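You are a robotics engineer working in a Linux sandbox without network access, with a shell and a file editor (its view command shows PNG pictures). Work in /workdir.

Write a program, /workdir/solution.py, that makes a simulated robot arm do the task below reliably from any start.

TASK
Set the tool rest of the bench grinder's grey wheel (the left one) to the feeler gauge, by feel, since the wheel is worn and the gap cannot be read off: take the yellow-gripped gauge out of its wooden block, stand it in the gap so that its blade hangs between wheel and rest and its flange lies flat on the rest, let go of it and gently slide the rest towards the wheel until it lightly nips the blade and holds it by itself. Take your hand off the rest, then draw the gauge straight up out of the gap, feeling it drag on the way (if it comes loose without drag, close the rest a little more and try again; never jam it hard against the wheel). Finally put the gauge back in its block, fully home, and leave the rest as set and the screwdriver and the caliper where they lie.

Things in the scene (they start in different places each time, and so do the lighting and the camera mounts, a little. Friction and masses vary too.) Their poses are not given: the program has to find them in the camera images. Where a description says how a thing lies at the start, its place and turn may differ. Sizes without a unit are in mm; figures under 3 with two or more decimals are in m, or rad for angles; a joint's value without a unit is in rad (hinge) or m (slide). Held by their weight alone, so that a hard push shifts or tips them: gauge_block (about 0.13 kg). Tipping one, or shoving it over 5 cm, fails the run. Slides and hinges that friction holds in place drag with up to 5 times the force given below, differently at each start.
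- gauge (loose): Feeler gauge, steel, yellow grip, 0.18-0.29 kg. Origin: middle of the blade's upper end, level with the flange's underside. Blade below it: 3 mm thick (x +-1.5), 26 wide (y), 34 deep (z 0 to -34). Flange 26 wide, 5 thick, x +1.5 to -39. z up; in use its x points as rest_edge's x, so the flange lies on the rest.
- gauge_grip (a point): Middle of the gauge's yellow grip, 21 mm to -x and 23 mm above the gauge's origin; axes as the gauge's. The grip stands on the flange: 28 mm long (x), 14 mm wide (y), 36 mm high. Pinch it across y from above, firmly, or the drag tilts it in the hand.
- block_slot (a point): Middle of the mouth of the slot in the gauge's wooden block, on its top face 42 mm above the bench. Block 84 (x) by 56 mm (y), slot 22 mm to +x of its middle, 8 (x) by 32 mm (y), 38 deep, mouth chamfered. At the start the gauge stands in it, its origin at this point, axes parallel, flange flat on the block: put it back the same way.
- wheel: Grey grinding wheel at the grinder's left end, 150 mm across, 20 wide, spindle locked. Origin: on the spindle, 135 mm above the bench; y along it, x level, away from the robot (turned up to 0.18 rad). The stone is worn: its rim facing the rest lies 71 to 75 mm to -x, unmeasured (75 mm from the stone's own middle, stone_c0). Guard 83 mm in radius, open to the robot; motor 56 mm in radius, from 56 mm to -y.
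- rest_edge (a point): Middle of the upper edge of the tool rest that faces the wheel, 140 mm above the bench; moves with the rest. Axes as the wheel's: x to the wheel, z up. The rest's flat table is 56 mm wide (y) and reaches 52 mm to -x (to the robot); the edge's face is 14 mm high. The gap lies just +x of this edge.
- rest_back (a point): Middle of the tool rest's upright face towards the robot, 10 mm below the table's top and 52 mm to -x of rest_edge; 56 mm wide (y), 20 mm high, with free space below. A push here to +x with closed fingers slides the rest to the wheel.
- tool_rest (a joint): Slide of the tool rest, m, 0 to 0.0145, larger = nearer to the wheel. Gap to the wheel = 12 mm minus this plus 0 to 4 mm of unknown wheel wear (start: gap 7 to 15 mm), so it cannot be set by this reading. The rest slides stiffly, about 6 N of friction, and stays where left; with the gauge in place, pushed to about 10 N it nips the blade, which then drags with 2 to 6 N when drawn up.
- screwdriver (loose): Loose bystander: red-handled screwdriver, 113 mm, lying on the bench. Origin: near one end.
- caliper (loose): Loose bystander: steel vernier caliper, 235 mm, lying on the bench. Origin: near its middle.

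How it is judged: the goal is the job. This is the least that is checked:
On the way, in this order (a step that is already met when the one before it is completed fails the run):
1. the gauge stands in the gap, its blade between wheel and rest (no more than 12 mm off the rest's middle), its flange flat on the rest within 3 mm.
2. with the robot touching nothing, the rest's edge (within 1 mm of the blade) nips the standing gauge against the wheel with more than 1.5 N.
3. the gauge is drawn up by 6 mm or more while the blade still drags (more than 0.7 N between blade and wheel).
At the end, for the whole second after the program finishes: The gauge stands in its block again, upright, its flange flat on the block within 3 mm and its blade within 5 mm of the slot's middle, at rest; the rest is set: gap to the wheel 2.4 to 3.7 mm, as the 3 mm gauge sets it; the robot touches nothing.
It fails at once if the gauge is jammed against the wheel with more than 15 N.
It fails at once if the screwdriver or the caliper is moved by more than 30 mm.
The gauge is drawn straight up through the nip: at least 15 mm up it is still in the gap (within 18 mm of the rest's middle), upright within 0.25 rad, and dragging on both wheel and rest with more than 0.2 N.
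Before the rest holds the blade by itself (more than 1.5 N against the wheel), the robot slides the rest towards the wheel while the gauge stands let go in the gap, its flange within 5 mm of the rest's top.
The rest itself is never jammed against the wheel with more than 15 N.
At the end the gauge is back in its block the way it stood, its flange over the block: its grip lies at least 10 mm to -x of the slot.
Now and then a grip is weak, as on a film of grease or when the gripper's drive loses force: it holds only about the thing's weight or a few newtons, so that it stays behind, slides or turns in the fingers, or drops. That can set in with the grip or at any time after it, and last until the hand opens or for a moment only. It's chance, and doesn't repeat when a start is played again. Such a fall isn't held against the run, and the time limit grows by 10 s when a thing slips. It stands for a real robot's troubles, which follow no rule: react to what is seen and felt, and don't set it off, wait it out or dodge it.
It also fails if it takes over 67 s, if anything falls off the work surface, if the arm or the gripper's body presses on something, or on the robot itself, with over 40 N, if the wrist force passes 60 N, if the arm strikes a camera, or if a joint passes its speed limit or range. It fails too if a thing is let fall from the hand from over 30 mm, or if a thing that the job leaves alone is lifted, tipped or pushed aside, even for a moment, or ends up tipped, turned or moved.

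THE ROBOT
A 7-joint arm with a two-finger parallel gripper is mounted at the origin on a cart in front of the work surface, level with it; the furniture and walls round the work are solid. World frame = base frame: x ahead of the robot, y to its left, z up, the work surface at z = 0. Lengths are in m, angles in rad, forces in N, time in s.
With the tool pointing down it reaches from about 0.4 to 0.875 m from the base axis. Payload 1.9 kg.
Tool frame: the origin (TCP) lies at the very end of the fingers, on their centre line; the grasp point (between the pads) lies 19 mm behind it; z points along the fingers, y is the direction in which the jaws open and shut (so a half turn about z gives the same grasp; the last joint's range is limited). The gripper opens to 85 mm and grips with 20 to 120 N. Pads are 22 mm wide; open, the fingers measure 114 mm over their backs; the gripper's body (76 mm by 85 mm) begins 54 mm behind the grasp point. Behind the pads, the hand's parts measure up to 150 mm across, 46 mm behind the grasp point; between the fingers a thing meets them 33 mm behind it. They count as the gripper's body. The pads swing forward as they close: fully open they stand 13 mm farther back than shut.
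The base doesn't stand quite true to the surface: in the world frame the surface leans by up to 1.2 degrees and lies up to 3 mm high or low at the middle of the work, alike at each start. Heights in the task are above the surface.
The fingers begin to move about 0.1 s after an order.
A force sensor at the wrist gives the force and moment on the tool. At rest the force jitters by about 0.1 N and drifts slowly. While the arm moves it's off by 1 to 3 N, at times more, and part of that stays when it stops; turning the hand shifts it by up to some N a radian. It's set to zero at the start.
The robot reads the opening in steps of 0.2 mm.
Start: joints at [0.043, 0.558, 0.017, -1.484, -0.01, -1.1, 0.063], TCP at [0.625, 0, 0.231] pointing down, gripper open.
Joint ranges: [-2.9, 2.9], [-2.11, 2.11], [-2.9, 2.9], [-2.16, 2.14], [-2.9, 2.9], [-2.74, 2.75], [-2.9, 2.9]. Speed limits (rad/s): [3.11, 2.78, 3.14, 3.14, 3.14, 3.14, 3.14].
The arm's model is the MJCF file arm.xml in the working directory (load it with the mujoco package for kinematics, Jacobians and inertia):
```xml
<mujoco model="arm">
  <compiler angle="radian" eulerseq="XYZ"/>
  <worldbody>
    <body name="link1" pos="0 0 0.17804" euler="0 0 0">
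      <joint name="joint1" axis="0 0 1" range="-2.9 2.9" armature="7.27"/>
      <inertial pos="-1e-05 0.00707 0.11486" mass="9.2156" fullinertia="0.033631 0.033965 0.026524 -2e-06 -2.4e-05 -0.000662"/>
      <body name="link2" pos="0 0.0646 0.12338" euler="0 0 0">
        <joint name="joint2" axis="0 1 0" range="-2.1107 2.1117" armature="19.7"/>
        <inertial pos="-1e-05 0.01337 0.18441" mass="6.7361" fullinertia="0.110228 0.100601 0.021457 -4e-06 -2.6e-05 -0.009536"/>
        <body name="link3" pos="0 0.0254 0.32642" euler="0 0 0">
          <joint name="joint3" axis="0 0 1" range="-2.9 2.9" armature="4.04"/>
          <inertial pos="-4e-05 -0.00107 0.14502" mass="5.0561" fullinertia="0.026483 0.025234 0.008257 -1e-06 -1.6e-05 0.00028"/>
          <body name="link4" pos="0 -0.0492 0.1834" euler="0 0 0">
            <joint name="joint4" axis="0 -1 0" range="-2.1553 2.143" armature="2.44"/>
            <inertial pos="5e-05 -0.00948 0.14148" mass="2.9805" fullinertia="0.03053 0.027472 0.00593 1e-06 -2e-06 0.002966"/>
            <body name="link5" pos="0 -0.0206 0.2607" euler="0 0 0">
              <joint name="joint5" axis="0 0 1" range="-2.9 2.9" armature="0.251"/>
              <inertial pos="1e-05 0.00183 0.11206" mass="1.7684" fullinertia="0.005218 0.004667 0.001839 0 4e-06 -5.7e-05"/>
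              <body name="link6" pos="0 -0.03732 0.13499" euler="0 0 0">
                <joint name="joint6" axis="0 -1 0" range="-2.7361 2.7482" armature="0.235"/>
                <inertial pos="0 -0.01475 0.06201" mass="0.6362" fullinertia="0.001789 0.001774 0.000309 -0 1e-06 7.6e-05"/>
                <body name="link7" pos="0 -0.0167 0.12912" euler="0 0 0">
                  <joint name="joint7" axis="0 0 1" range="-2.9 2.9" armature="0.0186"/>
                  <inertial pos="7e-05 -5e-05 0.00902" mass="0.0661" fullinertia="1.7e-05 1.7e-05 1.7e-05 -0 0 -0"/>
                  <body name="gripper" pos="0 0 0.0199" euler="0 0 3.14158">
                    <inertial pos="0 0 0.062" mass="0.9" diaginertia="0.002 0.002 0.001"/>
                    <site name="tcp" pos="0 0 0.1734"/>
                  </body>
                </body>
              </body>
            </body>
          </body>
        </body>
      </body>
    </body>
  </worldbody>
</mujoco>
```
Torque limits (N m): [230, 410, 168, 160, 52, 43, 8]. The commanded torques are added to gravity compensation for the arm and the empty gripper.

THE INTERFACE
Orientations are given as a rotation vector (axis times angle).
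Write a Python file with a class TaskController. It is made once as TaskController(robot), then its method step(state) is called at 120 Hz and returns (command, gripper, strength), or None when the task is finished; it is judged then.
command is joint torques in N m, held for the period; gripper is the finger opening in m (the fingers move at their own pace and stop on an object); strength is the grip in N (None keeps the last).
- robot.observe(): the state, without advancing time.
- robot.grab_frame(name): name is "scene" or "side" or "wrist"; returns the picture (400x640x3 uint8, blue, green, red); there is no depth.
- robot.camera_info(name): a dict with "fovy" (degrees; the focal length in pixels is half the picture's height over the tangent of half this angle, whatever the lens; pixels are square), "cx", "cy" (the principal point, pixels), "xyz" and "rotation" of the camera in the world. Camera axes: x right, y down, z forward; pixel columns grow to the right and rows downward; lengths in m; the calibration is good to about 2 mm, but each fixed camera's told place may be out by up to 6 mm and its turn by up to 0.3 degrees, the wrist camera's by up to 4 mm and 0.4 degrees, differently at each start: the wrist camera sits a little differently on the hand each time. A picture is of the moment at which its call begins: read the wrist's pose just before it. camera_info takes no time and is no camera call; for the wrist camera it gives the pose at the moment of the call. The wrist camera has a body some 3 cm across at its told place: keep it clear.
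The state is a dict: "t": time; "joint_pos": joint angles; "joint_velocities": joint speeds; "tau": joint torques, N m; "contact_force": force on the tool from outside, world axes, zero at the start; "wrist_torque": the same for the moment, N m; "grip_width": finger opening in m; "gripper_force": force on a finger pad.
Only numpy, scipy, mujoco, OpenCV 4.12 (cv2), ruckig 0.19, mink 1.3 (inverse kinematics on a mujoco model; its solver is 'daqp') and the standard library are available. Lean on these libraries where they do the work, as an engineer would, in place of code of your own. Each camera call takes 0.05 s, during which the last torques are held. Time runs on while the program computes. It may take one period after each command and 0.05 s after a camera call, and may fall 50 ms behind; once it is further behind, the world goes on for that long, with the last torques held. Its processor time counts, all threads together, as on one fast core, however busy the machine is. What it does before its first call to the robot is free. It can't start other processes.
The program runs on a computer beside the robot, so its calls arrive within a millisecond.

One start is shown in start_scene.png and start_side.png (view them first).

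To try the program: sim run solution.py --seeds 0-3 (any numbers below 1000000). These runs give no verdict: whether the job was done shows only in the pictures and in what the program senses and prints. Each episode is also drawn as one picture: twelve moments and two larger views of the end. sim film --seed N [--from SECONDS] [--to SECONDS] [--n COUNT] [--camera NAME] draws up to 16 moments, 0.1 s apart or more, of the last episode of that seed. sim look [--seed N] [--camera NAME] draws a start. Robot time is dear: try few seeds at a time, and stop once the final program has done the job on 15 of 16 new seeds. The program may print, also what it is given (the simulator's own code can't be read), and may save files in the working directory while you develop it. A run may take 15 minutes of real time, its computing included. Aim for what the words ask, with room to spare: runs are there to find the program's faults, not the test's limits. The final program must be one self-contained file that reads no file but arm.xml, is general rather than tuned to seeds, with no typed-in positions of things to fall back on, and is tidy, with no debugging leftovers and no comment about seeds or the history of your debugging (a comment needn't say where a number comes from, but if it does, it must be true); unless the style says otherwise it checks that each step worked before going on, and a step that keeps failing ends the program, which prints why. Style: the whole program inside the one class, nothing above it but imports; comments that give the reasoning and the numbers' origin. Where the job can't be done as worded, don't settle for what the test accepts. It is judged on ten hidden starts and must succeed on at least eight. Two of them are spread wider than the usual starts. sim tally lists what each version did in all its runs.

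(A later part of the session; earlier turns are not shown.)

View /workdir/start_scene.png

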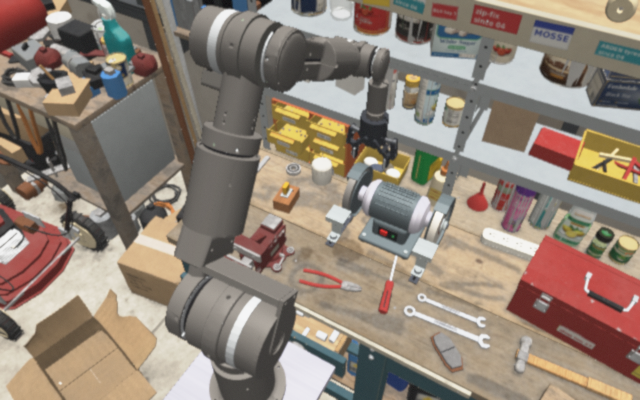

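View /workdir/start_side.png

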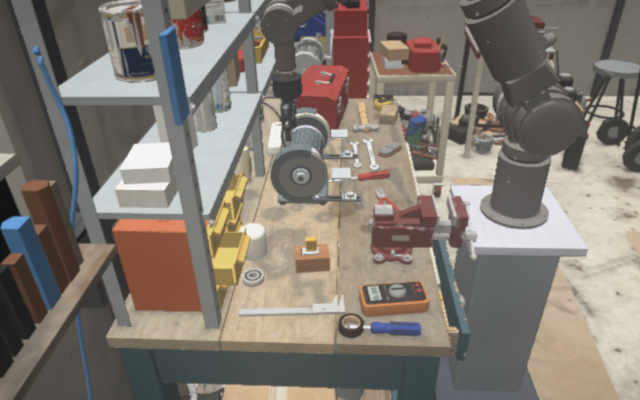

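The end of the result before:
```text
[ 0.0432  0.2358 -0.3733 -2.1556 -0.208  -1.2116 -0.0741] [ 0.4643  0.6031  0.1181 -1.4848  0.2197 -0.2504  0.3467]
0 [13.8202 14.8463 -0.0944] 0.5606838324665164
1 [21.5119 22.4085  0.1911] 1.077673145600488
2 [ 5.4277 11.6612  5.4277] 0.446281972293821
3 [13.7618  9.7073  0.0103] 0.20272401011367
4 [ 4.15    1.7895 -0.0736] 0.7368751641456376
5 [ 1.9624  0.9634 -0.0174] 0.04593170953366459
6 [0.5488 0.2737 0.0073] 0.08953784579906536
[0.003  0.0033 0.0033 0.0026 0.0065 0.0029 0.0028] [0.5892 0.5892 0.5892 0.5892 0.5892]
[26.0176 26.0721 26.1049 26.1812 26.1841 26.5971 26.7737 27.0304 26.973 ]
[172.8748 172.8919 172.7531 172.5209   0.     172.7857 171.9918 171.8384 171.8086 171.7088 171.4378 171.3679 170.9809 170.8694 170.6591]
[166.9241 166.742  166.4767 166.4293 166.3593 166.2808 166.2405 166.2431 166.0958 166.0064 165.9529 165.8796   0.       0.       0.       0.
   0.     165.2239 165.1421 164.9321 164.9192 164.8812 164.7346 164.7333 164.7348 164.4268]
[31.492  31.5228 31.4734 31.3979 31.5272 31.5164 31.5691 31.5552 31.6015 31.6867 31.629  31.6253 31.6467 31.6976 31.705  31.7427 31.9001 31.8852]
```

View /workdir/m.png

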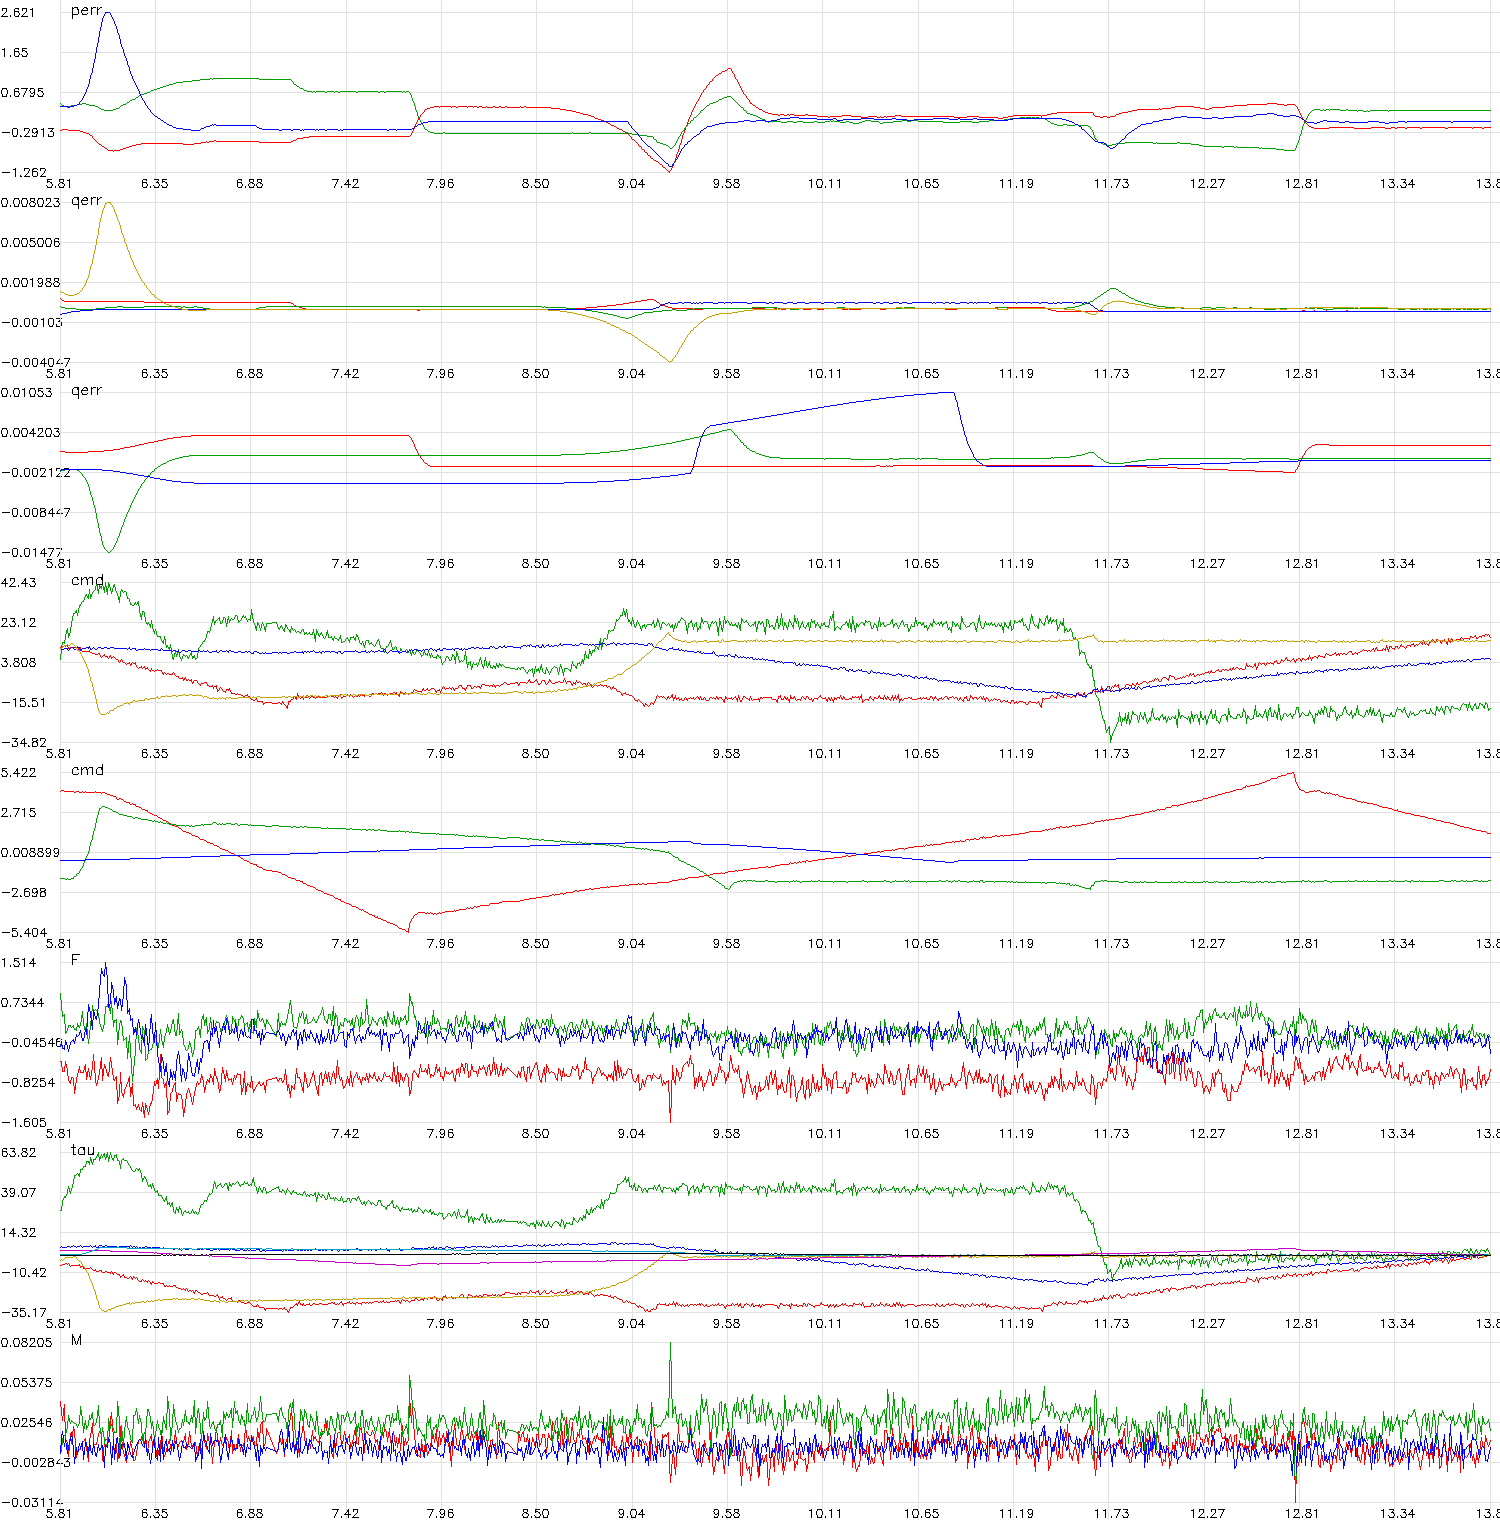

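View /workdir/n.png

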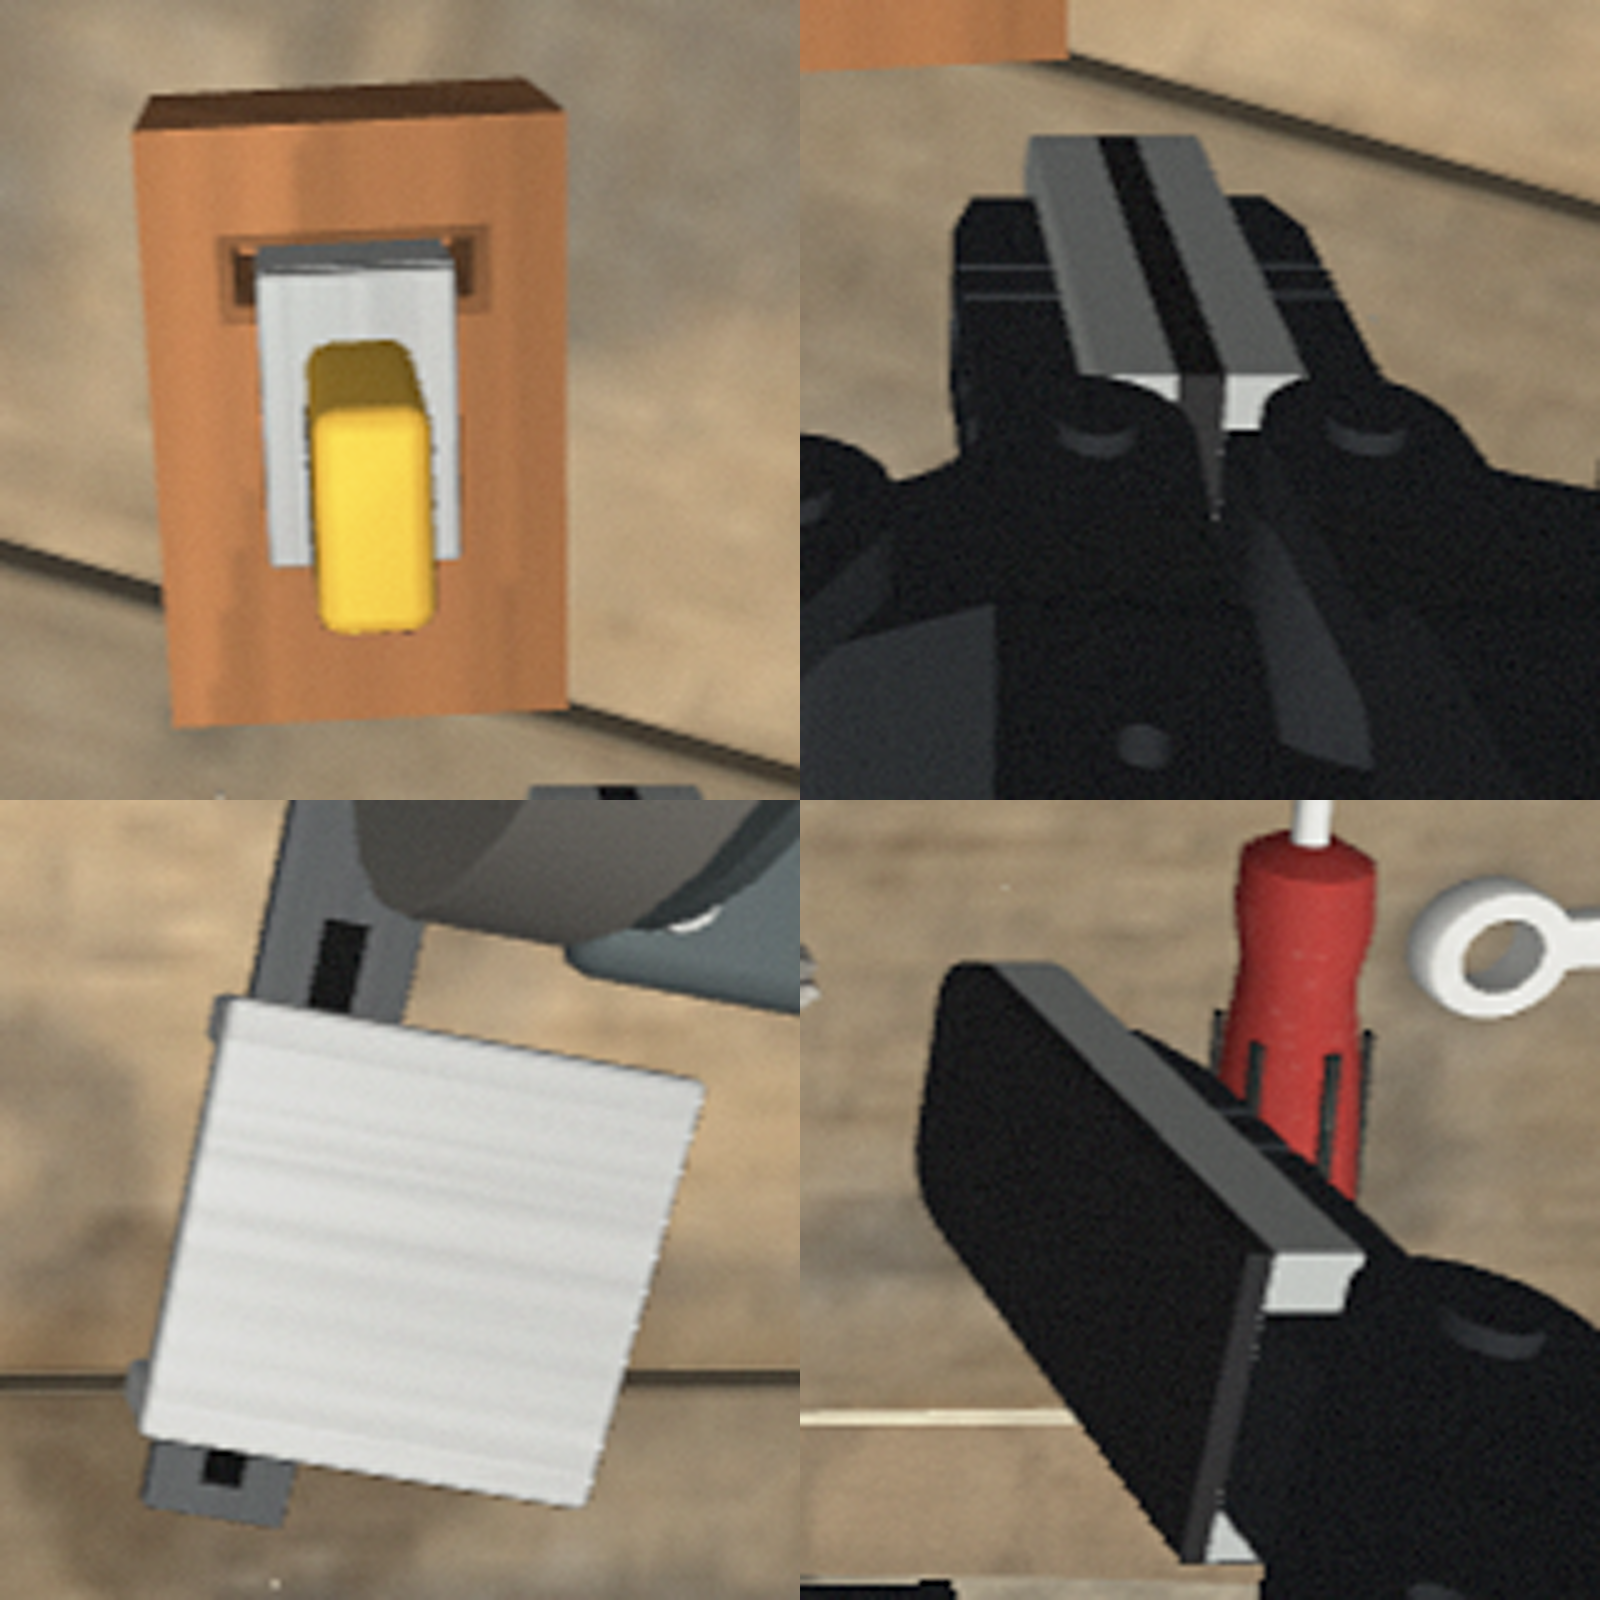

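```bash
cd /workdir; python -c "
import pickle,numpy as np
np.set_printoptions(precision=4,suppress=True,linewidth=150)
L,S=pickle.load(open('data/p1_4515.pkl','rb'))
g=lambda k:np.array([l[k] for l in L])
t=g('t');q=g('joint_pos');v=g('joint_velocities');c=g('cmd');ta=g('tau')
i=np.argmax(abs(c[:,0])>100)
for j in (0,5):
  print(np.c_[t,c[:,j],ta[:,j],v[:,j],np.r_[0,np.diff(q[:,j])*120],g('contact_force')][i-3:i+9])
k=np.where((t>9.8)&(t<11.2))[0]
for j in (0,1,3,5): print([round(np.corrcoef(np.diff(c[k,j]),np.diff(ta[k+d,j]))[0,1],2) for d in range(4)],[round(np.corrcoef(c[k[:-2],j],np.diff(q[k+d-1,j],2))[0,1],2) for d in range(4)])
k=np.where((t>0.2)&(t<1.0))[0]
for j in (0,1,3):
  vc=(q[k+1,j]-q[k-1,j])*60;a=np.gradient(vc)*120;print('vel lag',np.polyfit(a,v[k,j]-vc,1))
"
for s in 4 5 6 7 8 9 10 11 12 13 14 15; do sim look --seed $s --camera wrist; done | awk '{print $2}' > l.txt
python -c "
import cv2,numpy as np
im=[cv2.imread(f.strip()) for f in open('l.txt')]
cv2.imwrite('m.png',np.vstack([np.hstack(im[3*i:3*i+3]) for i in range(4)]))"
```

View /workdir/m.png

```text
[[   3.8417   12.8572   13.5899    0.0583    0.0574   -0.0603    0.127     0.1708]
 [   3.85     13.0367   12.7326    0.0568    0.0568    0.0386    0.0548    0.3033]
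 [   3.8583   14.4252   13.0606    0.0524    0.055    -0.083     0.1023    0.35  ]
 [   3.8667 2097.3953   13.9884    0.0588    0.0615  -62.5644   -6.9898  -26.849 ]
 [   3.875  1102.5908  211.0271    0.2925    0.1316   37.2664   -2.9464   21.906 ]
 [   3.8833  767.5994  209.7626    0.5333    0.4542   -5.926    -0.3973    3.244 ]
 [   3.8917  744.2141  209.5174    0.7786    0.6779   -4.9443    5.7227    6.8339]
 [   3.9     709.4862  209.8256    1.0202    0.8939   12.1672    7.7712   11.5195]
 [   3.9083  666.329   210.3801    1.2484    1.1119    4.0447    4.8432   -0.0322]
 [   3.9167  612.1253  211.1516    1.4661    1.3351   -8.6341    0.6688  -11.9208]
 [   3.925   545.4016  211.7342    1.6732    1.5618    9.3839    1.4326   -1.0159]
 [   3.9333  458.8065  210.925     1.8837    1.8046   -1.0888    3.4718   -4.8869]]
[[  3.8417   2.7417   3.3737   1.0866   1.0939  -0.0603   0.127    0.1708]
 [  3.85     2.7607   3.3324   1.0734   1.0847   0.0386   0.0548   0.3033]
 [  3.8583   2.7523   3.3092   1.0641   1.0739  -0.083    0.1023   0.35  ]
 [  3.8667   4.434    6.1548   0.6135   0.7784 -62.5644  -6.9898 -26.849 ]
 [  3.875   -4.2026   3.3422   0.9639   0.9491  37.2664  -2.9464  21.906 ]
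 [  3.8833   2.1751  -2.1814   0.6727   0.7588  -5.926   -0.3973   3.244 ]
 [  3.8917   4.2584   3.0401   0.6592   0.6771  -4.9443   5.7227   6.8339]
 [  3.9      1.5454   4.1488   0.8502   0.7869  12.1672   7.7712  11.5195]
 [  3.9083   1.6947   2.2811   0.873    0.8342   4.0447   4.8432  -0.0322]
 [  3.9167   3.5913   2.8594   0.7715   0.7895  -8.6341   0.6688 -11.9208]
 [  3.925    2.4947   3.9096   0.827    0.8571   9.3839   1.4326  -1.0159]
 [  3.9333   2.3677   3.2961   0.8212   0.8066  -1.0888   3.4718  -4.8869]]
[np.float64(-0.64), np.float64(1.0), np.float64(-0.62), np.float64(0.16)] [np.float64(0.18), np.float64(0.2), np.float64(0.15), np.float64(-0.0)]
[np.float64(-0.55), np.float64(1.0), np.float64(-0.55), np.float64(0.02)] [np.float64(0.07), np.float64(0.33), np.float64(0.19), np.float64(0.15)]
[np.float64(-0.5), np.float64(0.98), np.float64(-0.47), np.float64(0.0)] [np.float64(0.16), np.float64(0.49), np.float64(-0.04), np.float64(-0.37)]
[np.float64(-0.17), np.float64(0.28), np.float64(-0.06), np.float64(-0.12)] [np.float64(0.19), np.float64(0.3), np.float64(0.0), np.float64(-0.17)]
vel lag [ 0.     -0.0004]
vel lag [-0.0004  0.0006]
vel lag [-0.0005  0.    ]
```

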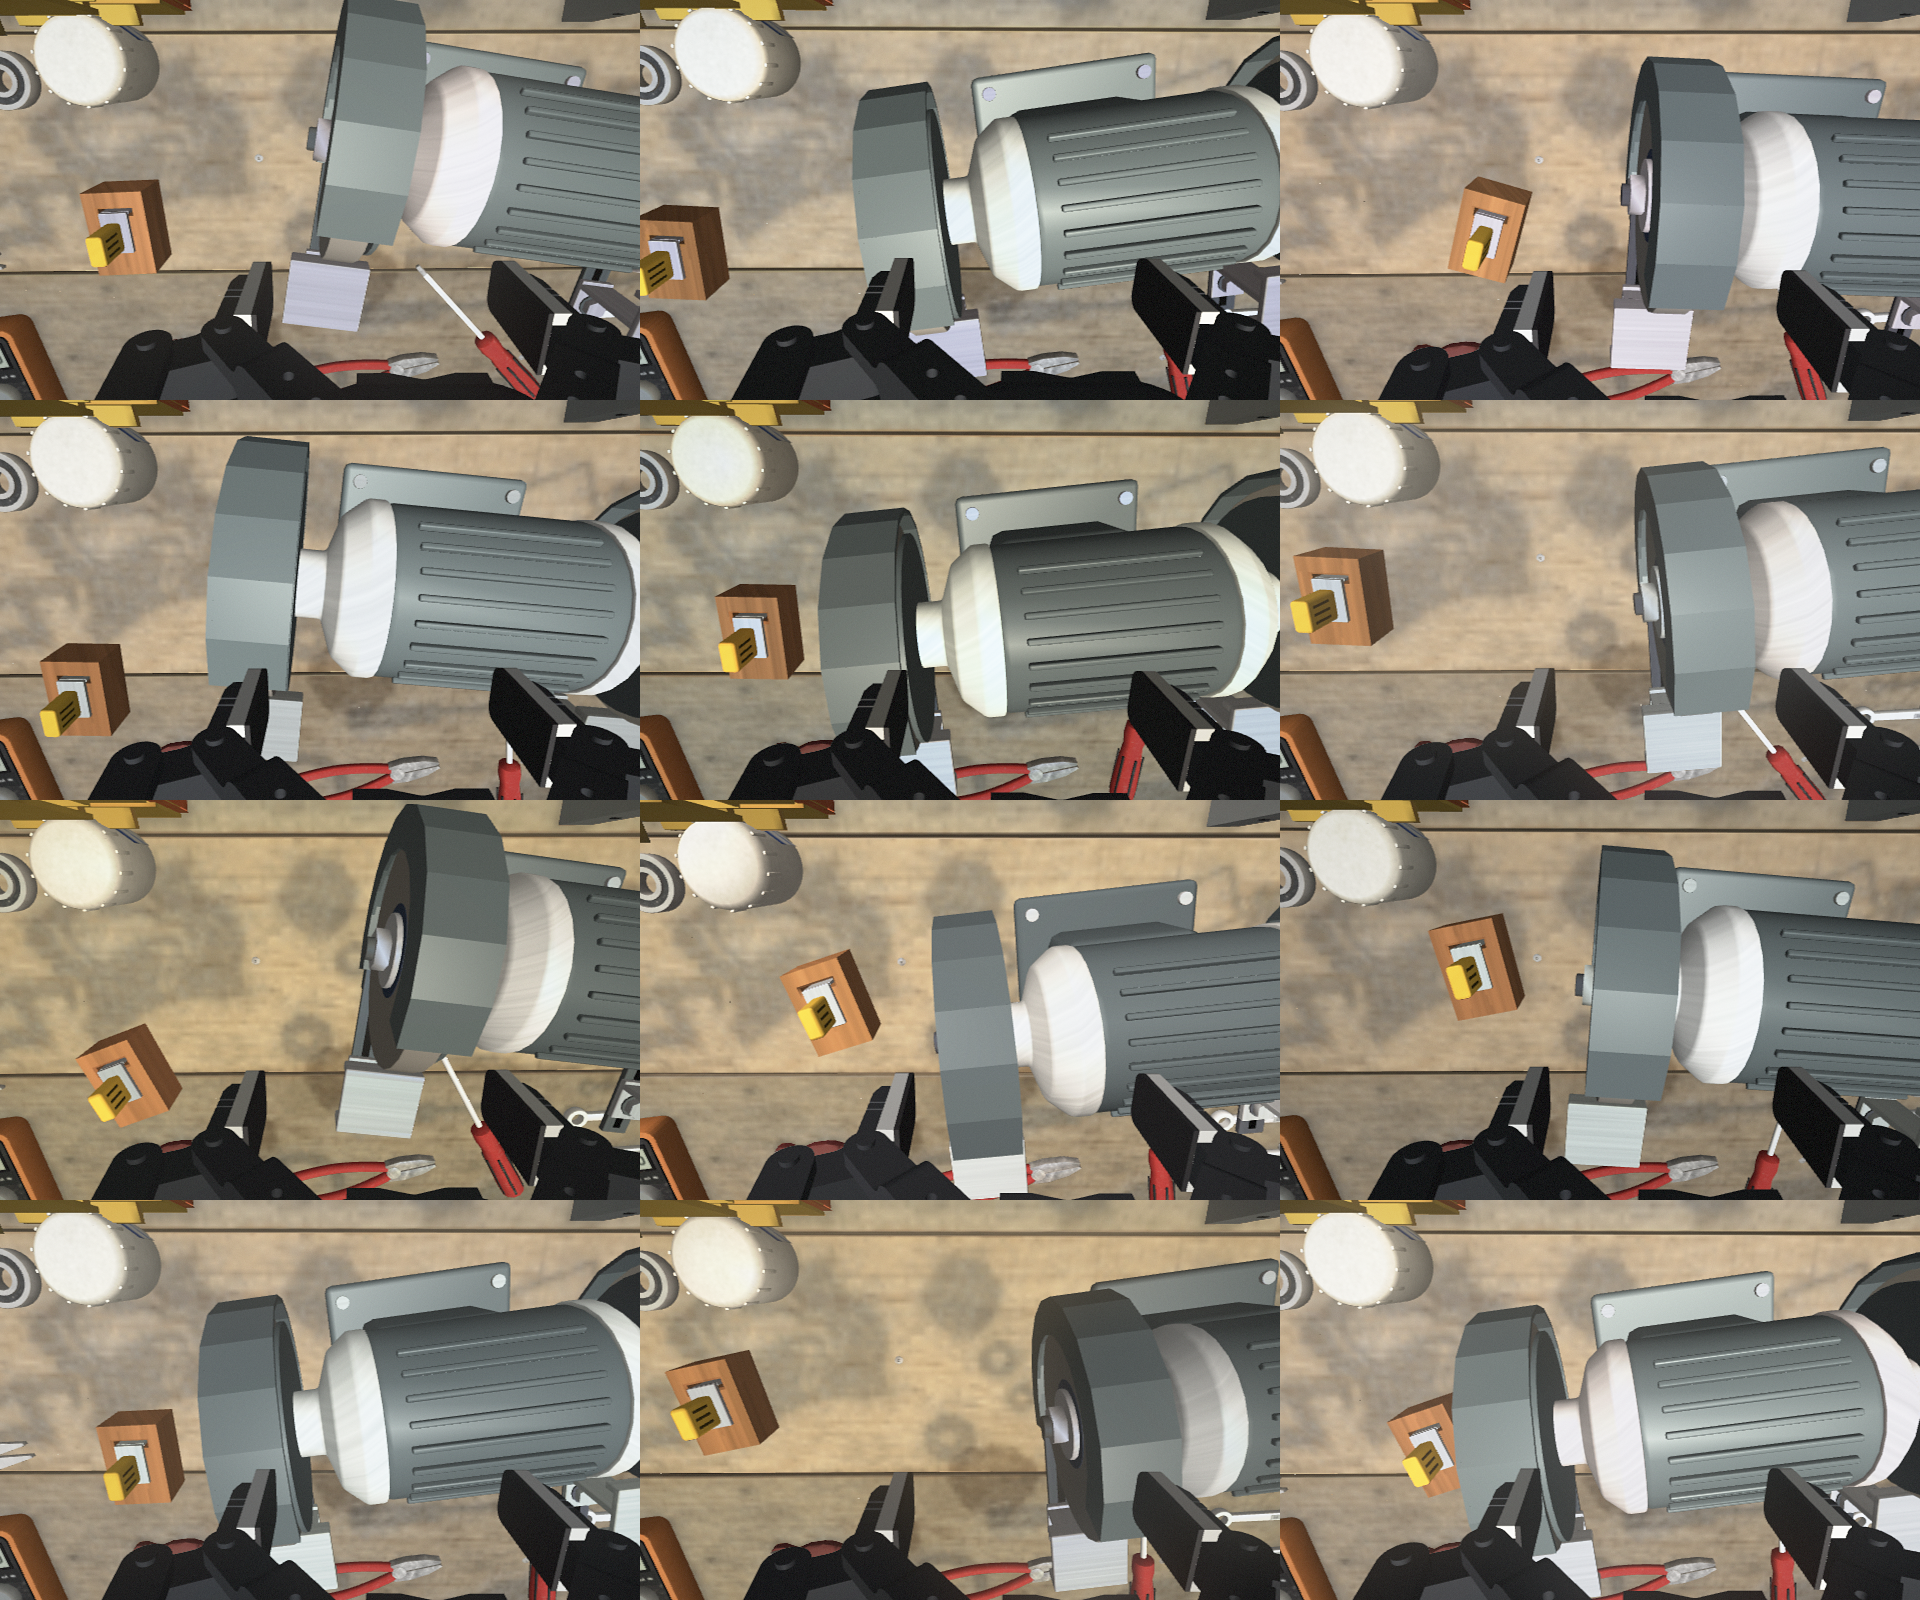

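```bash
cd /workdir; cat > solution.py <<'E'
import cv2
import mink
import mujoco
import numpy as np
from ruckig import InputParameter, Ruckig, Trajectory
from scipy.optimize import least_squares
from scipy.spatial.transform import Rotation


class TaskController:
    class Failed(Exception):
        pass

    DT = 1 / 120
    COULOMB = np.array([13.8, 21.5, 10.8, 13.8, 4.1, 1.96, 0.55])
    VISCOUS = np.array([15.0, 22.0, 11.0, 9.7, 1.8, 0.96, 0.27])
    BANDWIDTH = 55.0
    FLIP = np.diag([1.0, -1.0, -1.0, 1.0])
    REST_TOP = (-0.052, 0.0, 0.028)
    BLOCK_TOP = (-0.064, 0.020, 0.028)
    HEIGHT = {"rest": 0.140, "block": 0.042}
    FACE = {"rest": REST_TOP, "block": BLOCK_TOP}

    def __init__(self, robot):
        cv2.setNumThreads(1)
        self.robot = robot
        self.model = mujoco.MjModel.from_xml_path("arm.xml")
        self.data = mujoco.MjData(self.model)
        self.ik = mink.Configuration(self.model)
        self.tcp_task = mink.FrameTask("tcp", "site", 1.0, 0.3)
        self.elbow_task = mink.PostureTask(self.model, cost=[0, 0, 0.1, 0, 0, 0, 0])
        self.ik_limits = [mink.ConfigurationLimit(self.model, gain=0.1, min_distance_from_limits=0.02)]
        state = robot.observe()
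        self.q_ref = np.array(state["joint_pos"])
        self.v_ref = np.zeros(7)
        self.integral = np.zeros(7)
        self.wrench = np.zeros(6)
        self.ik.update(self.q_ref)
        self.elbow_task.set_target(self.q_ref)
        self.sense(state)
        self.goal = self.hand.copy()
        self.opening, self.strength = 0.085, 40.0
        self.coasting = False
        info = robot.camera_info("wrist")
        focal = 200 / np.tan(np.radians(info["fovy"]) / 2)
        self.lens = np.array([[focal, 0, info["cx"]], [0, focal, info["cy"]], [0, 0, 1]])
        self.mount = np.linalg.inv(self.hand) @ self.pose(info["xyz"], info["rotation"])
        self.job = self.run()

    # ---- servo
    @staticmethod
    def pose(xyz=(0, 0, 0), rotvec=(0, 0, 0)):
        out = np.eye(4)
        out[:3, :3] = cv2.Rodrigues(np.array(rotvec, float))[0]
        out[:3, 3] = xyz
        return out

    @staticmethod
    def turn_of(pose):
        return Rotation.from_matrix(pose[:3, :3]).as_rotvec()

    def sense(self, state):
        self.state = state
        self.data.qpos[:] = state["joint_pos"]
        mujoco.mj_forward(self.model, self.data)
        tool = self.pose(self.data.site("tcp").xpos)
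        tool[:3, :3] = self.data.site("tcp").xmat.reshape(3, 3)
        self.hand = tool @ self.FLIP
        self.wrench = self.wrench + 0.4 * (np.r_[state["contact_force"], state["wrist_torque"]] - self.wrench)

    def step(self, state):
        self.sense(state)
        try:
            next(self.job)
        except StopIteration:
            return None
        except self.Failed as reason:
            print(f"Stopped: {reason}")
            return None
        return self.servo(), self.opening, self.strength

    def servo(self):
        self.tcp_task.set_target(mink.SE3.from_matrix(self.goal @ self.FLIP))
        for _ in range(2):
            rate = mink.solve_ik(self.ik, [self.tcp_task, self.elbow_task], self.DT, "daqp",
                                 damping=1e-6, limits=self.ik_limits)
            self.ik.integrate_inplace(rate, self.DT)
        v_ref = (self.ik.q - self.q_ref) / self.DT
        a_ref = np.clip((v_ref - self.v_ref) / self.DT, -12, 12)
        self.q_ref, self.v_ref = self.ik.q, v_ref
        if self.coasting:
            return np.zeros(7)
        error = self.q_ref - self.state["joint_pos"]
        self.integral = np.clip(self.integral + 6 * error * self.DT, -0.02, 0.02)
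        w = self.BANDWIDTH
        accel = a_ref + w * w * (error + self.integral) + 1.4 * w * (v_ref - self.state["joint_velocities"])
        torque = np.zeros(7)
        mujoco.mj_mulM(self.model, self.data, torque, accel)
        return torque + self.VISCOUS * v_ref + 0.9 * self.COULOMB * np.tanh((v_ref + 8 * error) / 0.003)

    def move(self, target, speed=0.45, accel=2.0):
        start = self.goal
        shift = target[:3, 3] - start[:3, 3]
        turn = self.turn_of(np.linalg.inv(start) @ target)
        length = max(np.linalg.norm(shift), 0.27 * np.linalg.norm(turn), 1e-6)
        request, path = InputParameter(1), Trajectory(1)
        request.target_position = [length]
        request.max_velocity, request.max_acceleration, request.max_jerk = [speed], [accel], [8 * accel]
        Ruckig(1).calculate(request, path)
        for t in np.arange(self.DT, path.duration + self.DT, self.DT):
            part = path.at_time(min(t, path.duration))[0][0] / length
            self.goal = self.pose(part * shift) @ start @ self.pose(rotvec=part * turn)
            yield

    def pause(self, seconds):
        for _ in range(round(seconds / self.DT)):
            yield

    def look(self):
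        yield from self.pause(0.1)
        self.coasting = True
        yield
        self.sense(self.robot.observe())
        view = self.robot.grab_frame("wrist"), self.hand.copy()
        self.coasting = False
        return view

    # ---- vision
    def project(self, in_camera, points):
        rays = (points @ in_camera[:3, :3].T + in_camera[:3, 3]) @ self.lens.T
        return rays[..., :2] / rays[..., 2:]

    def spot(self, view, name):
        image, hand = view
        blue, green, red = cv2.split(cv2.GaussianBlur(image, (0, 0), 0.8).astype(np.float32) + 1)
        if name == "rest":
            low, high = np.minimum(np.minimum(blue, green), red), np.maximum(np.maximum(blue, green), red)
            likeness = np.clip((low / high - 0.72) / 0.12, 0, 1) * np.clip((low - 80) / 70, 0, 1)
            yaws = np.arange(-0.35, 0.36, 0.05)
        else:
            likeness = np.clip((red / green - 1.25) / 0.15, 0, 1) * np.clip((green / blue - 1.15) / 0.15, 0, 1) * np.clip((red - 70) / 60, 0, 1)
            yaws = np.arange(-1.2, 1.21, 0.08)
        back, front, half = self.FACE[name]
        cell, size = 0.002, 300
        long, wide = round((front - back) / cell), round(2 * half / cell)
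        kernel = np.full((wide + 8, long + 8), -1 / (8 * (long + wide + 8)), np.float32)
        kernel[4:-4, 4:-4] = 1 / (long * wide)
        camera = hand @ self.mount
        best = (0, None)
        for yaw in yaws:
            plane = (self.pose((camera[0, 3] - 0.05, camera[1, 3], self.HEIGHT[name]), (0, 0, yaw))
                     @ self.pose((-cell * size / 2, -cell * size / 2, 0)))
            warp = self.lens @ (np.linalg.inv(camera) @ plane)[:3, [0, 1, 3]] @ np.diag([cell, cell, 1])
            flat = cv2.warpPerspective(likeness, warp, (size, size), flags=cv2.INTER_LINEAR | cv2.WARP_INVERSE_MAP)
            _, score, _, (col, row) = cv2.minMaxLoc(cv2.matchTemplate(flat, kernel, cv2.TM_CCORR))
            if score > best[0]:
                best = score, plane @ self.pose(((col + 3.5) * cell - back, (row + 3.5) * cell + half, 0))
        print(name, best[0])
        return best[1] if best[0] > 0.35 else None

    def outline(self, name):
        back, front, half = self.FACE[name]
        corners = np.array([[back, -half, 0], [front, -half, 0], [front, half, 0], [back, half, 0]])
        sides = np.roll(corners, -1, 0) - corners
        parts = np.linspace(0.08, 0.92, 20)
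        points = (corners[:, None] + parts[:, None] * sides[:, None]).reshape(-1, 3)
        return points, np.repeat(sides, len(parts), 0)

    def find_edges(self, image, in_camera, points, directions, reach):
        pixels = self.project(in_camera, points)
        along = self.project(in_camera, points + 0.01 * directions) - pixels
        along /= np.linalg.norm(along, axis=1, keepdims=True)
        normals = along[:, ::-1] * (1, -1)
        offsets = np.arange(-reach - 0.75, reach + 0.8, 0.25)
        grid = pixels[:, None] + offsets[:, None] * normals[:, None]
        smooth = cv2.GaussianBlur(image.astype(np.float32), (0, 0), 0.6)
        profile = cv2.remap(smooth, grid.astype(np.float32), None, cv2.INTER_CUBIC, borderMode=cv2.BORDER_REPLICATE)
        contrast = np.linalg.norm(profile[:, 4:] - profile[:, :-4], axis=2)
        rows, peak = np.arange(len(points)), contrast[:, 1:-1].argmax(1) + 1
        left, top, right = (contrast[rows, peak + k] for k in (-1, 0, 1))
        offset = offsets[peak + 2] + 0.125 * (right - left) / np.maximum(2 * top - left - right, 1e-3)
        good = (top > 8) & (top >= left) & (top >= right) & ((pixels > 3) & (pixels < (636, 396))).all(1)
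        return points[good], (pixels + offset[:, None] * normals)[good], normals[good]

    def misfit(self, in_camera, edges):
        points, pixels, normals = edges
        return ((self.project(in_camera, points) - pixels) * normals).sum(1)

    def trace(self, view, name):
        image, hand = view
        rough = self.spot(view, name)
        if rough is None:
            return None
        camera = hand @ self.mount
        seen = np.linalg.inv(camera) @ rough
        for reach in (6, 3, 1.5):
            edges = self.find_edges(image, seen, *self.outline(name), reach)
            fit = least_squares(lambda x: self.misfit(seen @ self.pose(x[:3], (0, 0, x[3])), edges),
                                np.zeros(4), x_scale=(1e-3, 1e-3, 3e-3, 0.02), loss="cauchy", f_scale=reach / 4, max_nfev=12)
            seen = seen @ self.pose(fit.x[:3], (0, 0, fit.x[3]))
        print('inl',(abs(fit.fun)<0.6).sum(), np.median(abs(fit.fun)), (camera@seen)[:3,3], self.turn_of(camera@seen)[2])
        if (abs(fit.fun) < 0.6).sum() < 50:
            return None
        return {"name": name, "hand": hand, "edges": edges, "pose": camera @ seen}

    def adjust(self, sightings):
        rough = {s["name"]: s["pose"] for s in sightings}
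        middle = (rough["rest"][:3, 3] + rough["block"][:3, 3]) / 2 * (1, 1, 0)
        spread = np.array([0.003] * 3 + [0.005] * 3 + [0.012, 0.012, 0.003] + [0.02, 0.02, 0.1] * 2 + [0.01] * 2)

        def unpack(x):
            x = x * spread
            bench = self.pose(middle + (0, 0, x[8]), (x[6], x[7], 0))
            places, sizes = {}, {}
            for name, (dx, dy, dyaw), size in zip(("rest", "block"), x[9:15].reshape(2, 3), x[15:]):
                px, py, _ = rough[name][:3, 3] - middle
                places[name] = bench @ self.pose((px + dx, py + dy, self.HEIGHT[name]), (0, 0, self.turn_of(rough[name])[2] + dyaw))
                back, front, _ = self.FACE[name]
                sizes[name] = self.pose((-size * (back + front) / 2, 0, 0)) @ np.diag([1 + size, 1 + size, 1, 1])
            return self.mount @ self.pose(x[:3], x[3:6]), places, sizes

        def residuals(x):
            mount, places, sizes = unpack(x)
            errors = np.concatenate([self.misfit(np.linalg.inv(s["hand"] @ mount) @ places[s["name"]] @ sizes[s["name"]], s["edges"]) for s in sightings])
            return np.r_[np.tanh(errors / 0.6), x]

        fit = least_squares(residuals, np.zeros(len(spread)), max_nfev=25)
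        self.fit = fit; self.spread = spread
        return unpack(fit.x)
E
python - <<'E'
import re
s=open('/workdir/solution.py').read()
s=s.replace("np.r_[np.tanh(errors / 0.6), x]","np.r_[errors / 0.6, x]").replace('''        if (abs(fit.fun) < 0.6).sum() < 50:
            return None
        return {"name": name, "hand": hand, "edges": edges,''','''        close = abs(fit.fun) < 0.7
        if close.sum() < 50:
            return None
        return {"name": name, "hand": hand, "edges": [part[close] for part in edges],''')
open('/workdir/solution.py','w').write(s)
E
cat > off.py <<'E'
import pickle,numpy as np,cv2,time
np.set_printoptions(precision=4,suppress=True,linewidth=170)
from solution import TaskController
L,S=pickle.load(open('data/p1_4515.pkl','rb'))
class R:
    def observe(s): return S[0]['st']
    def camera_info(s,n): return S[0]['c']
c=TaskController.__new__(TaskController)
if not hasattr(c,'run'): c.run=lambda:None
c.__init__(R())
E
python -c "
from off import *
V=[]
for s in S:
    c.sense(s['st']);V.append((s['im'],c.hand.copy()))
T=[]
for i,n in [(0,'rest'),(0,'block'),(1,'rest'),(1,'block'),(2,'rest'),(2,'block'),(3,'block')]:
    t=time.time();r=c.trace(V[i],n);print(time.time()-t)
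    if r:T.append(r)
t=time.time();m,p,_=c.adjust(T);print(time.time()-t,c.fit.nfev)
print(c.fit.x*c.spread);print(np.sqrt(np.diag(np.linalg.inv(c.fit.jac.T@c.fit.jac)))*c.spread);print(c.fit.fun[:-17].std()*.6,p)
"
```

```text
rest 0.8411238193511963
inl 80 0.09291346491336583 [ 0.5653 -0.0163  0.1347] -0.17000336825154988
0.08965754508972168
block 0.6023972630500793
inl 78 0.11190680777528364 [0.5622 0.2656 0.0471] 0.3510313207615956
0.11780333518981934
rest 0.927844226360321
inl 79 0.1454780426170073 [ 0.5658 -0.0154  0.137 ] -0.17303254521302705
0.07095003128051758
block 0.5764298439025879
inl 67 0.12465548512745944 [0.5622 0.2646 0.0479] 0.3517532939202059
0.13704395294189453
rest 0.8366755247116089
inl 80 0.18734059868125977 [ 0.5669 -0.0155  0.1359] -0.17191762011867198
0.07377052307128906
block 0.5650569200515747
inl 72 0.07843337289731207 [0.5612 0.264  0.0471] 0.3536855375403083
0.13939833641052246
block 0.6070975065231323
inl 79 0.07066249594871968 [0.5628 0.264  0.0454] 0.3493672403373653
0.13789844512939453
0.0678558349609375 5
[-0.0018 -0.002   0.0002  0.0018  0.0056  0.004   0.0108 -0.0063  0.0015  0.0025  0.0028 -0.0031  0.0024  0.0014 -0.0022 -0.0126  0.0005]
[0.0009 0.0005 0.0002 0.0011 0.0005 0.0009 0.0012 0.0029 0.0002 0.0005 0.0009 0.0021 0.0004 0.0009 0.0019 0.0016 0.0009]
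0.1624405262155184 {'rest': array([[ 0.9847,  0.174 , -0.0063,  0.5685],
       [-0.1741,  0.9847, -0.0108, -0.0142],
       [ 0.0043,  0.0117,  0.9999,  0.14  ],
       [ 0.    ,  0.    ,  0.    ,  1.    ]]), 'block': array([[ 0.9403, -0.3402, -0.0063,  0.565 ],
       [ 0.3402,  0.9403, -0.0108,  0.265 ],
       [ 0.0096,  0.008 ,  0.9999,  0.045 ],
       [ 0.    ,  0.    ,  0.    ,  1.    ]])}
```

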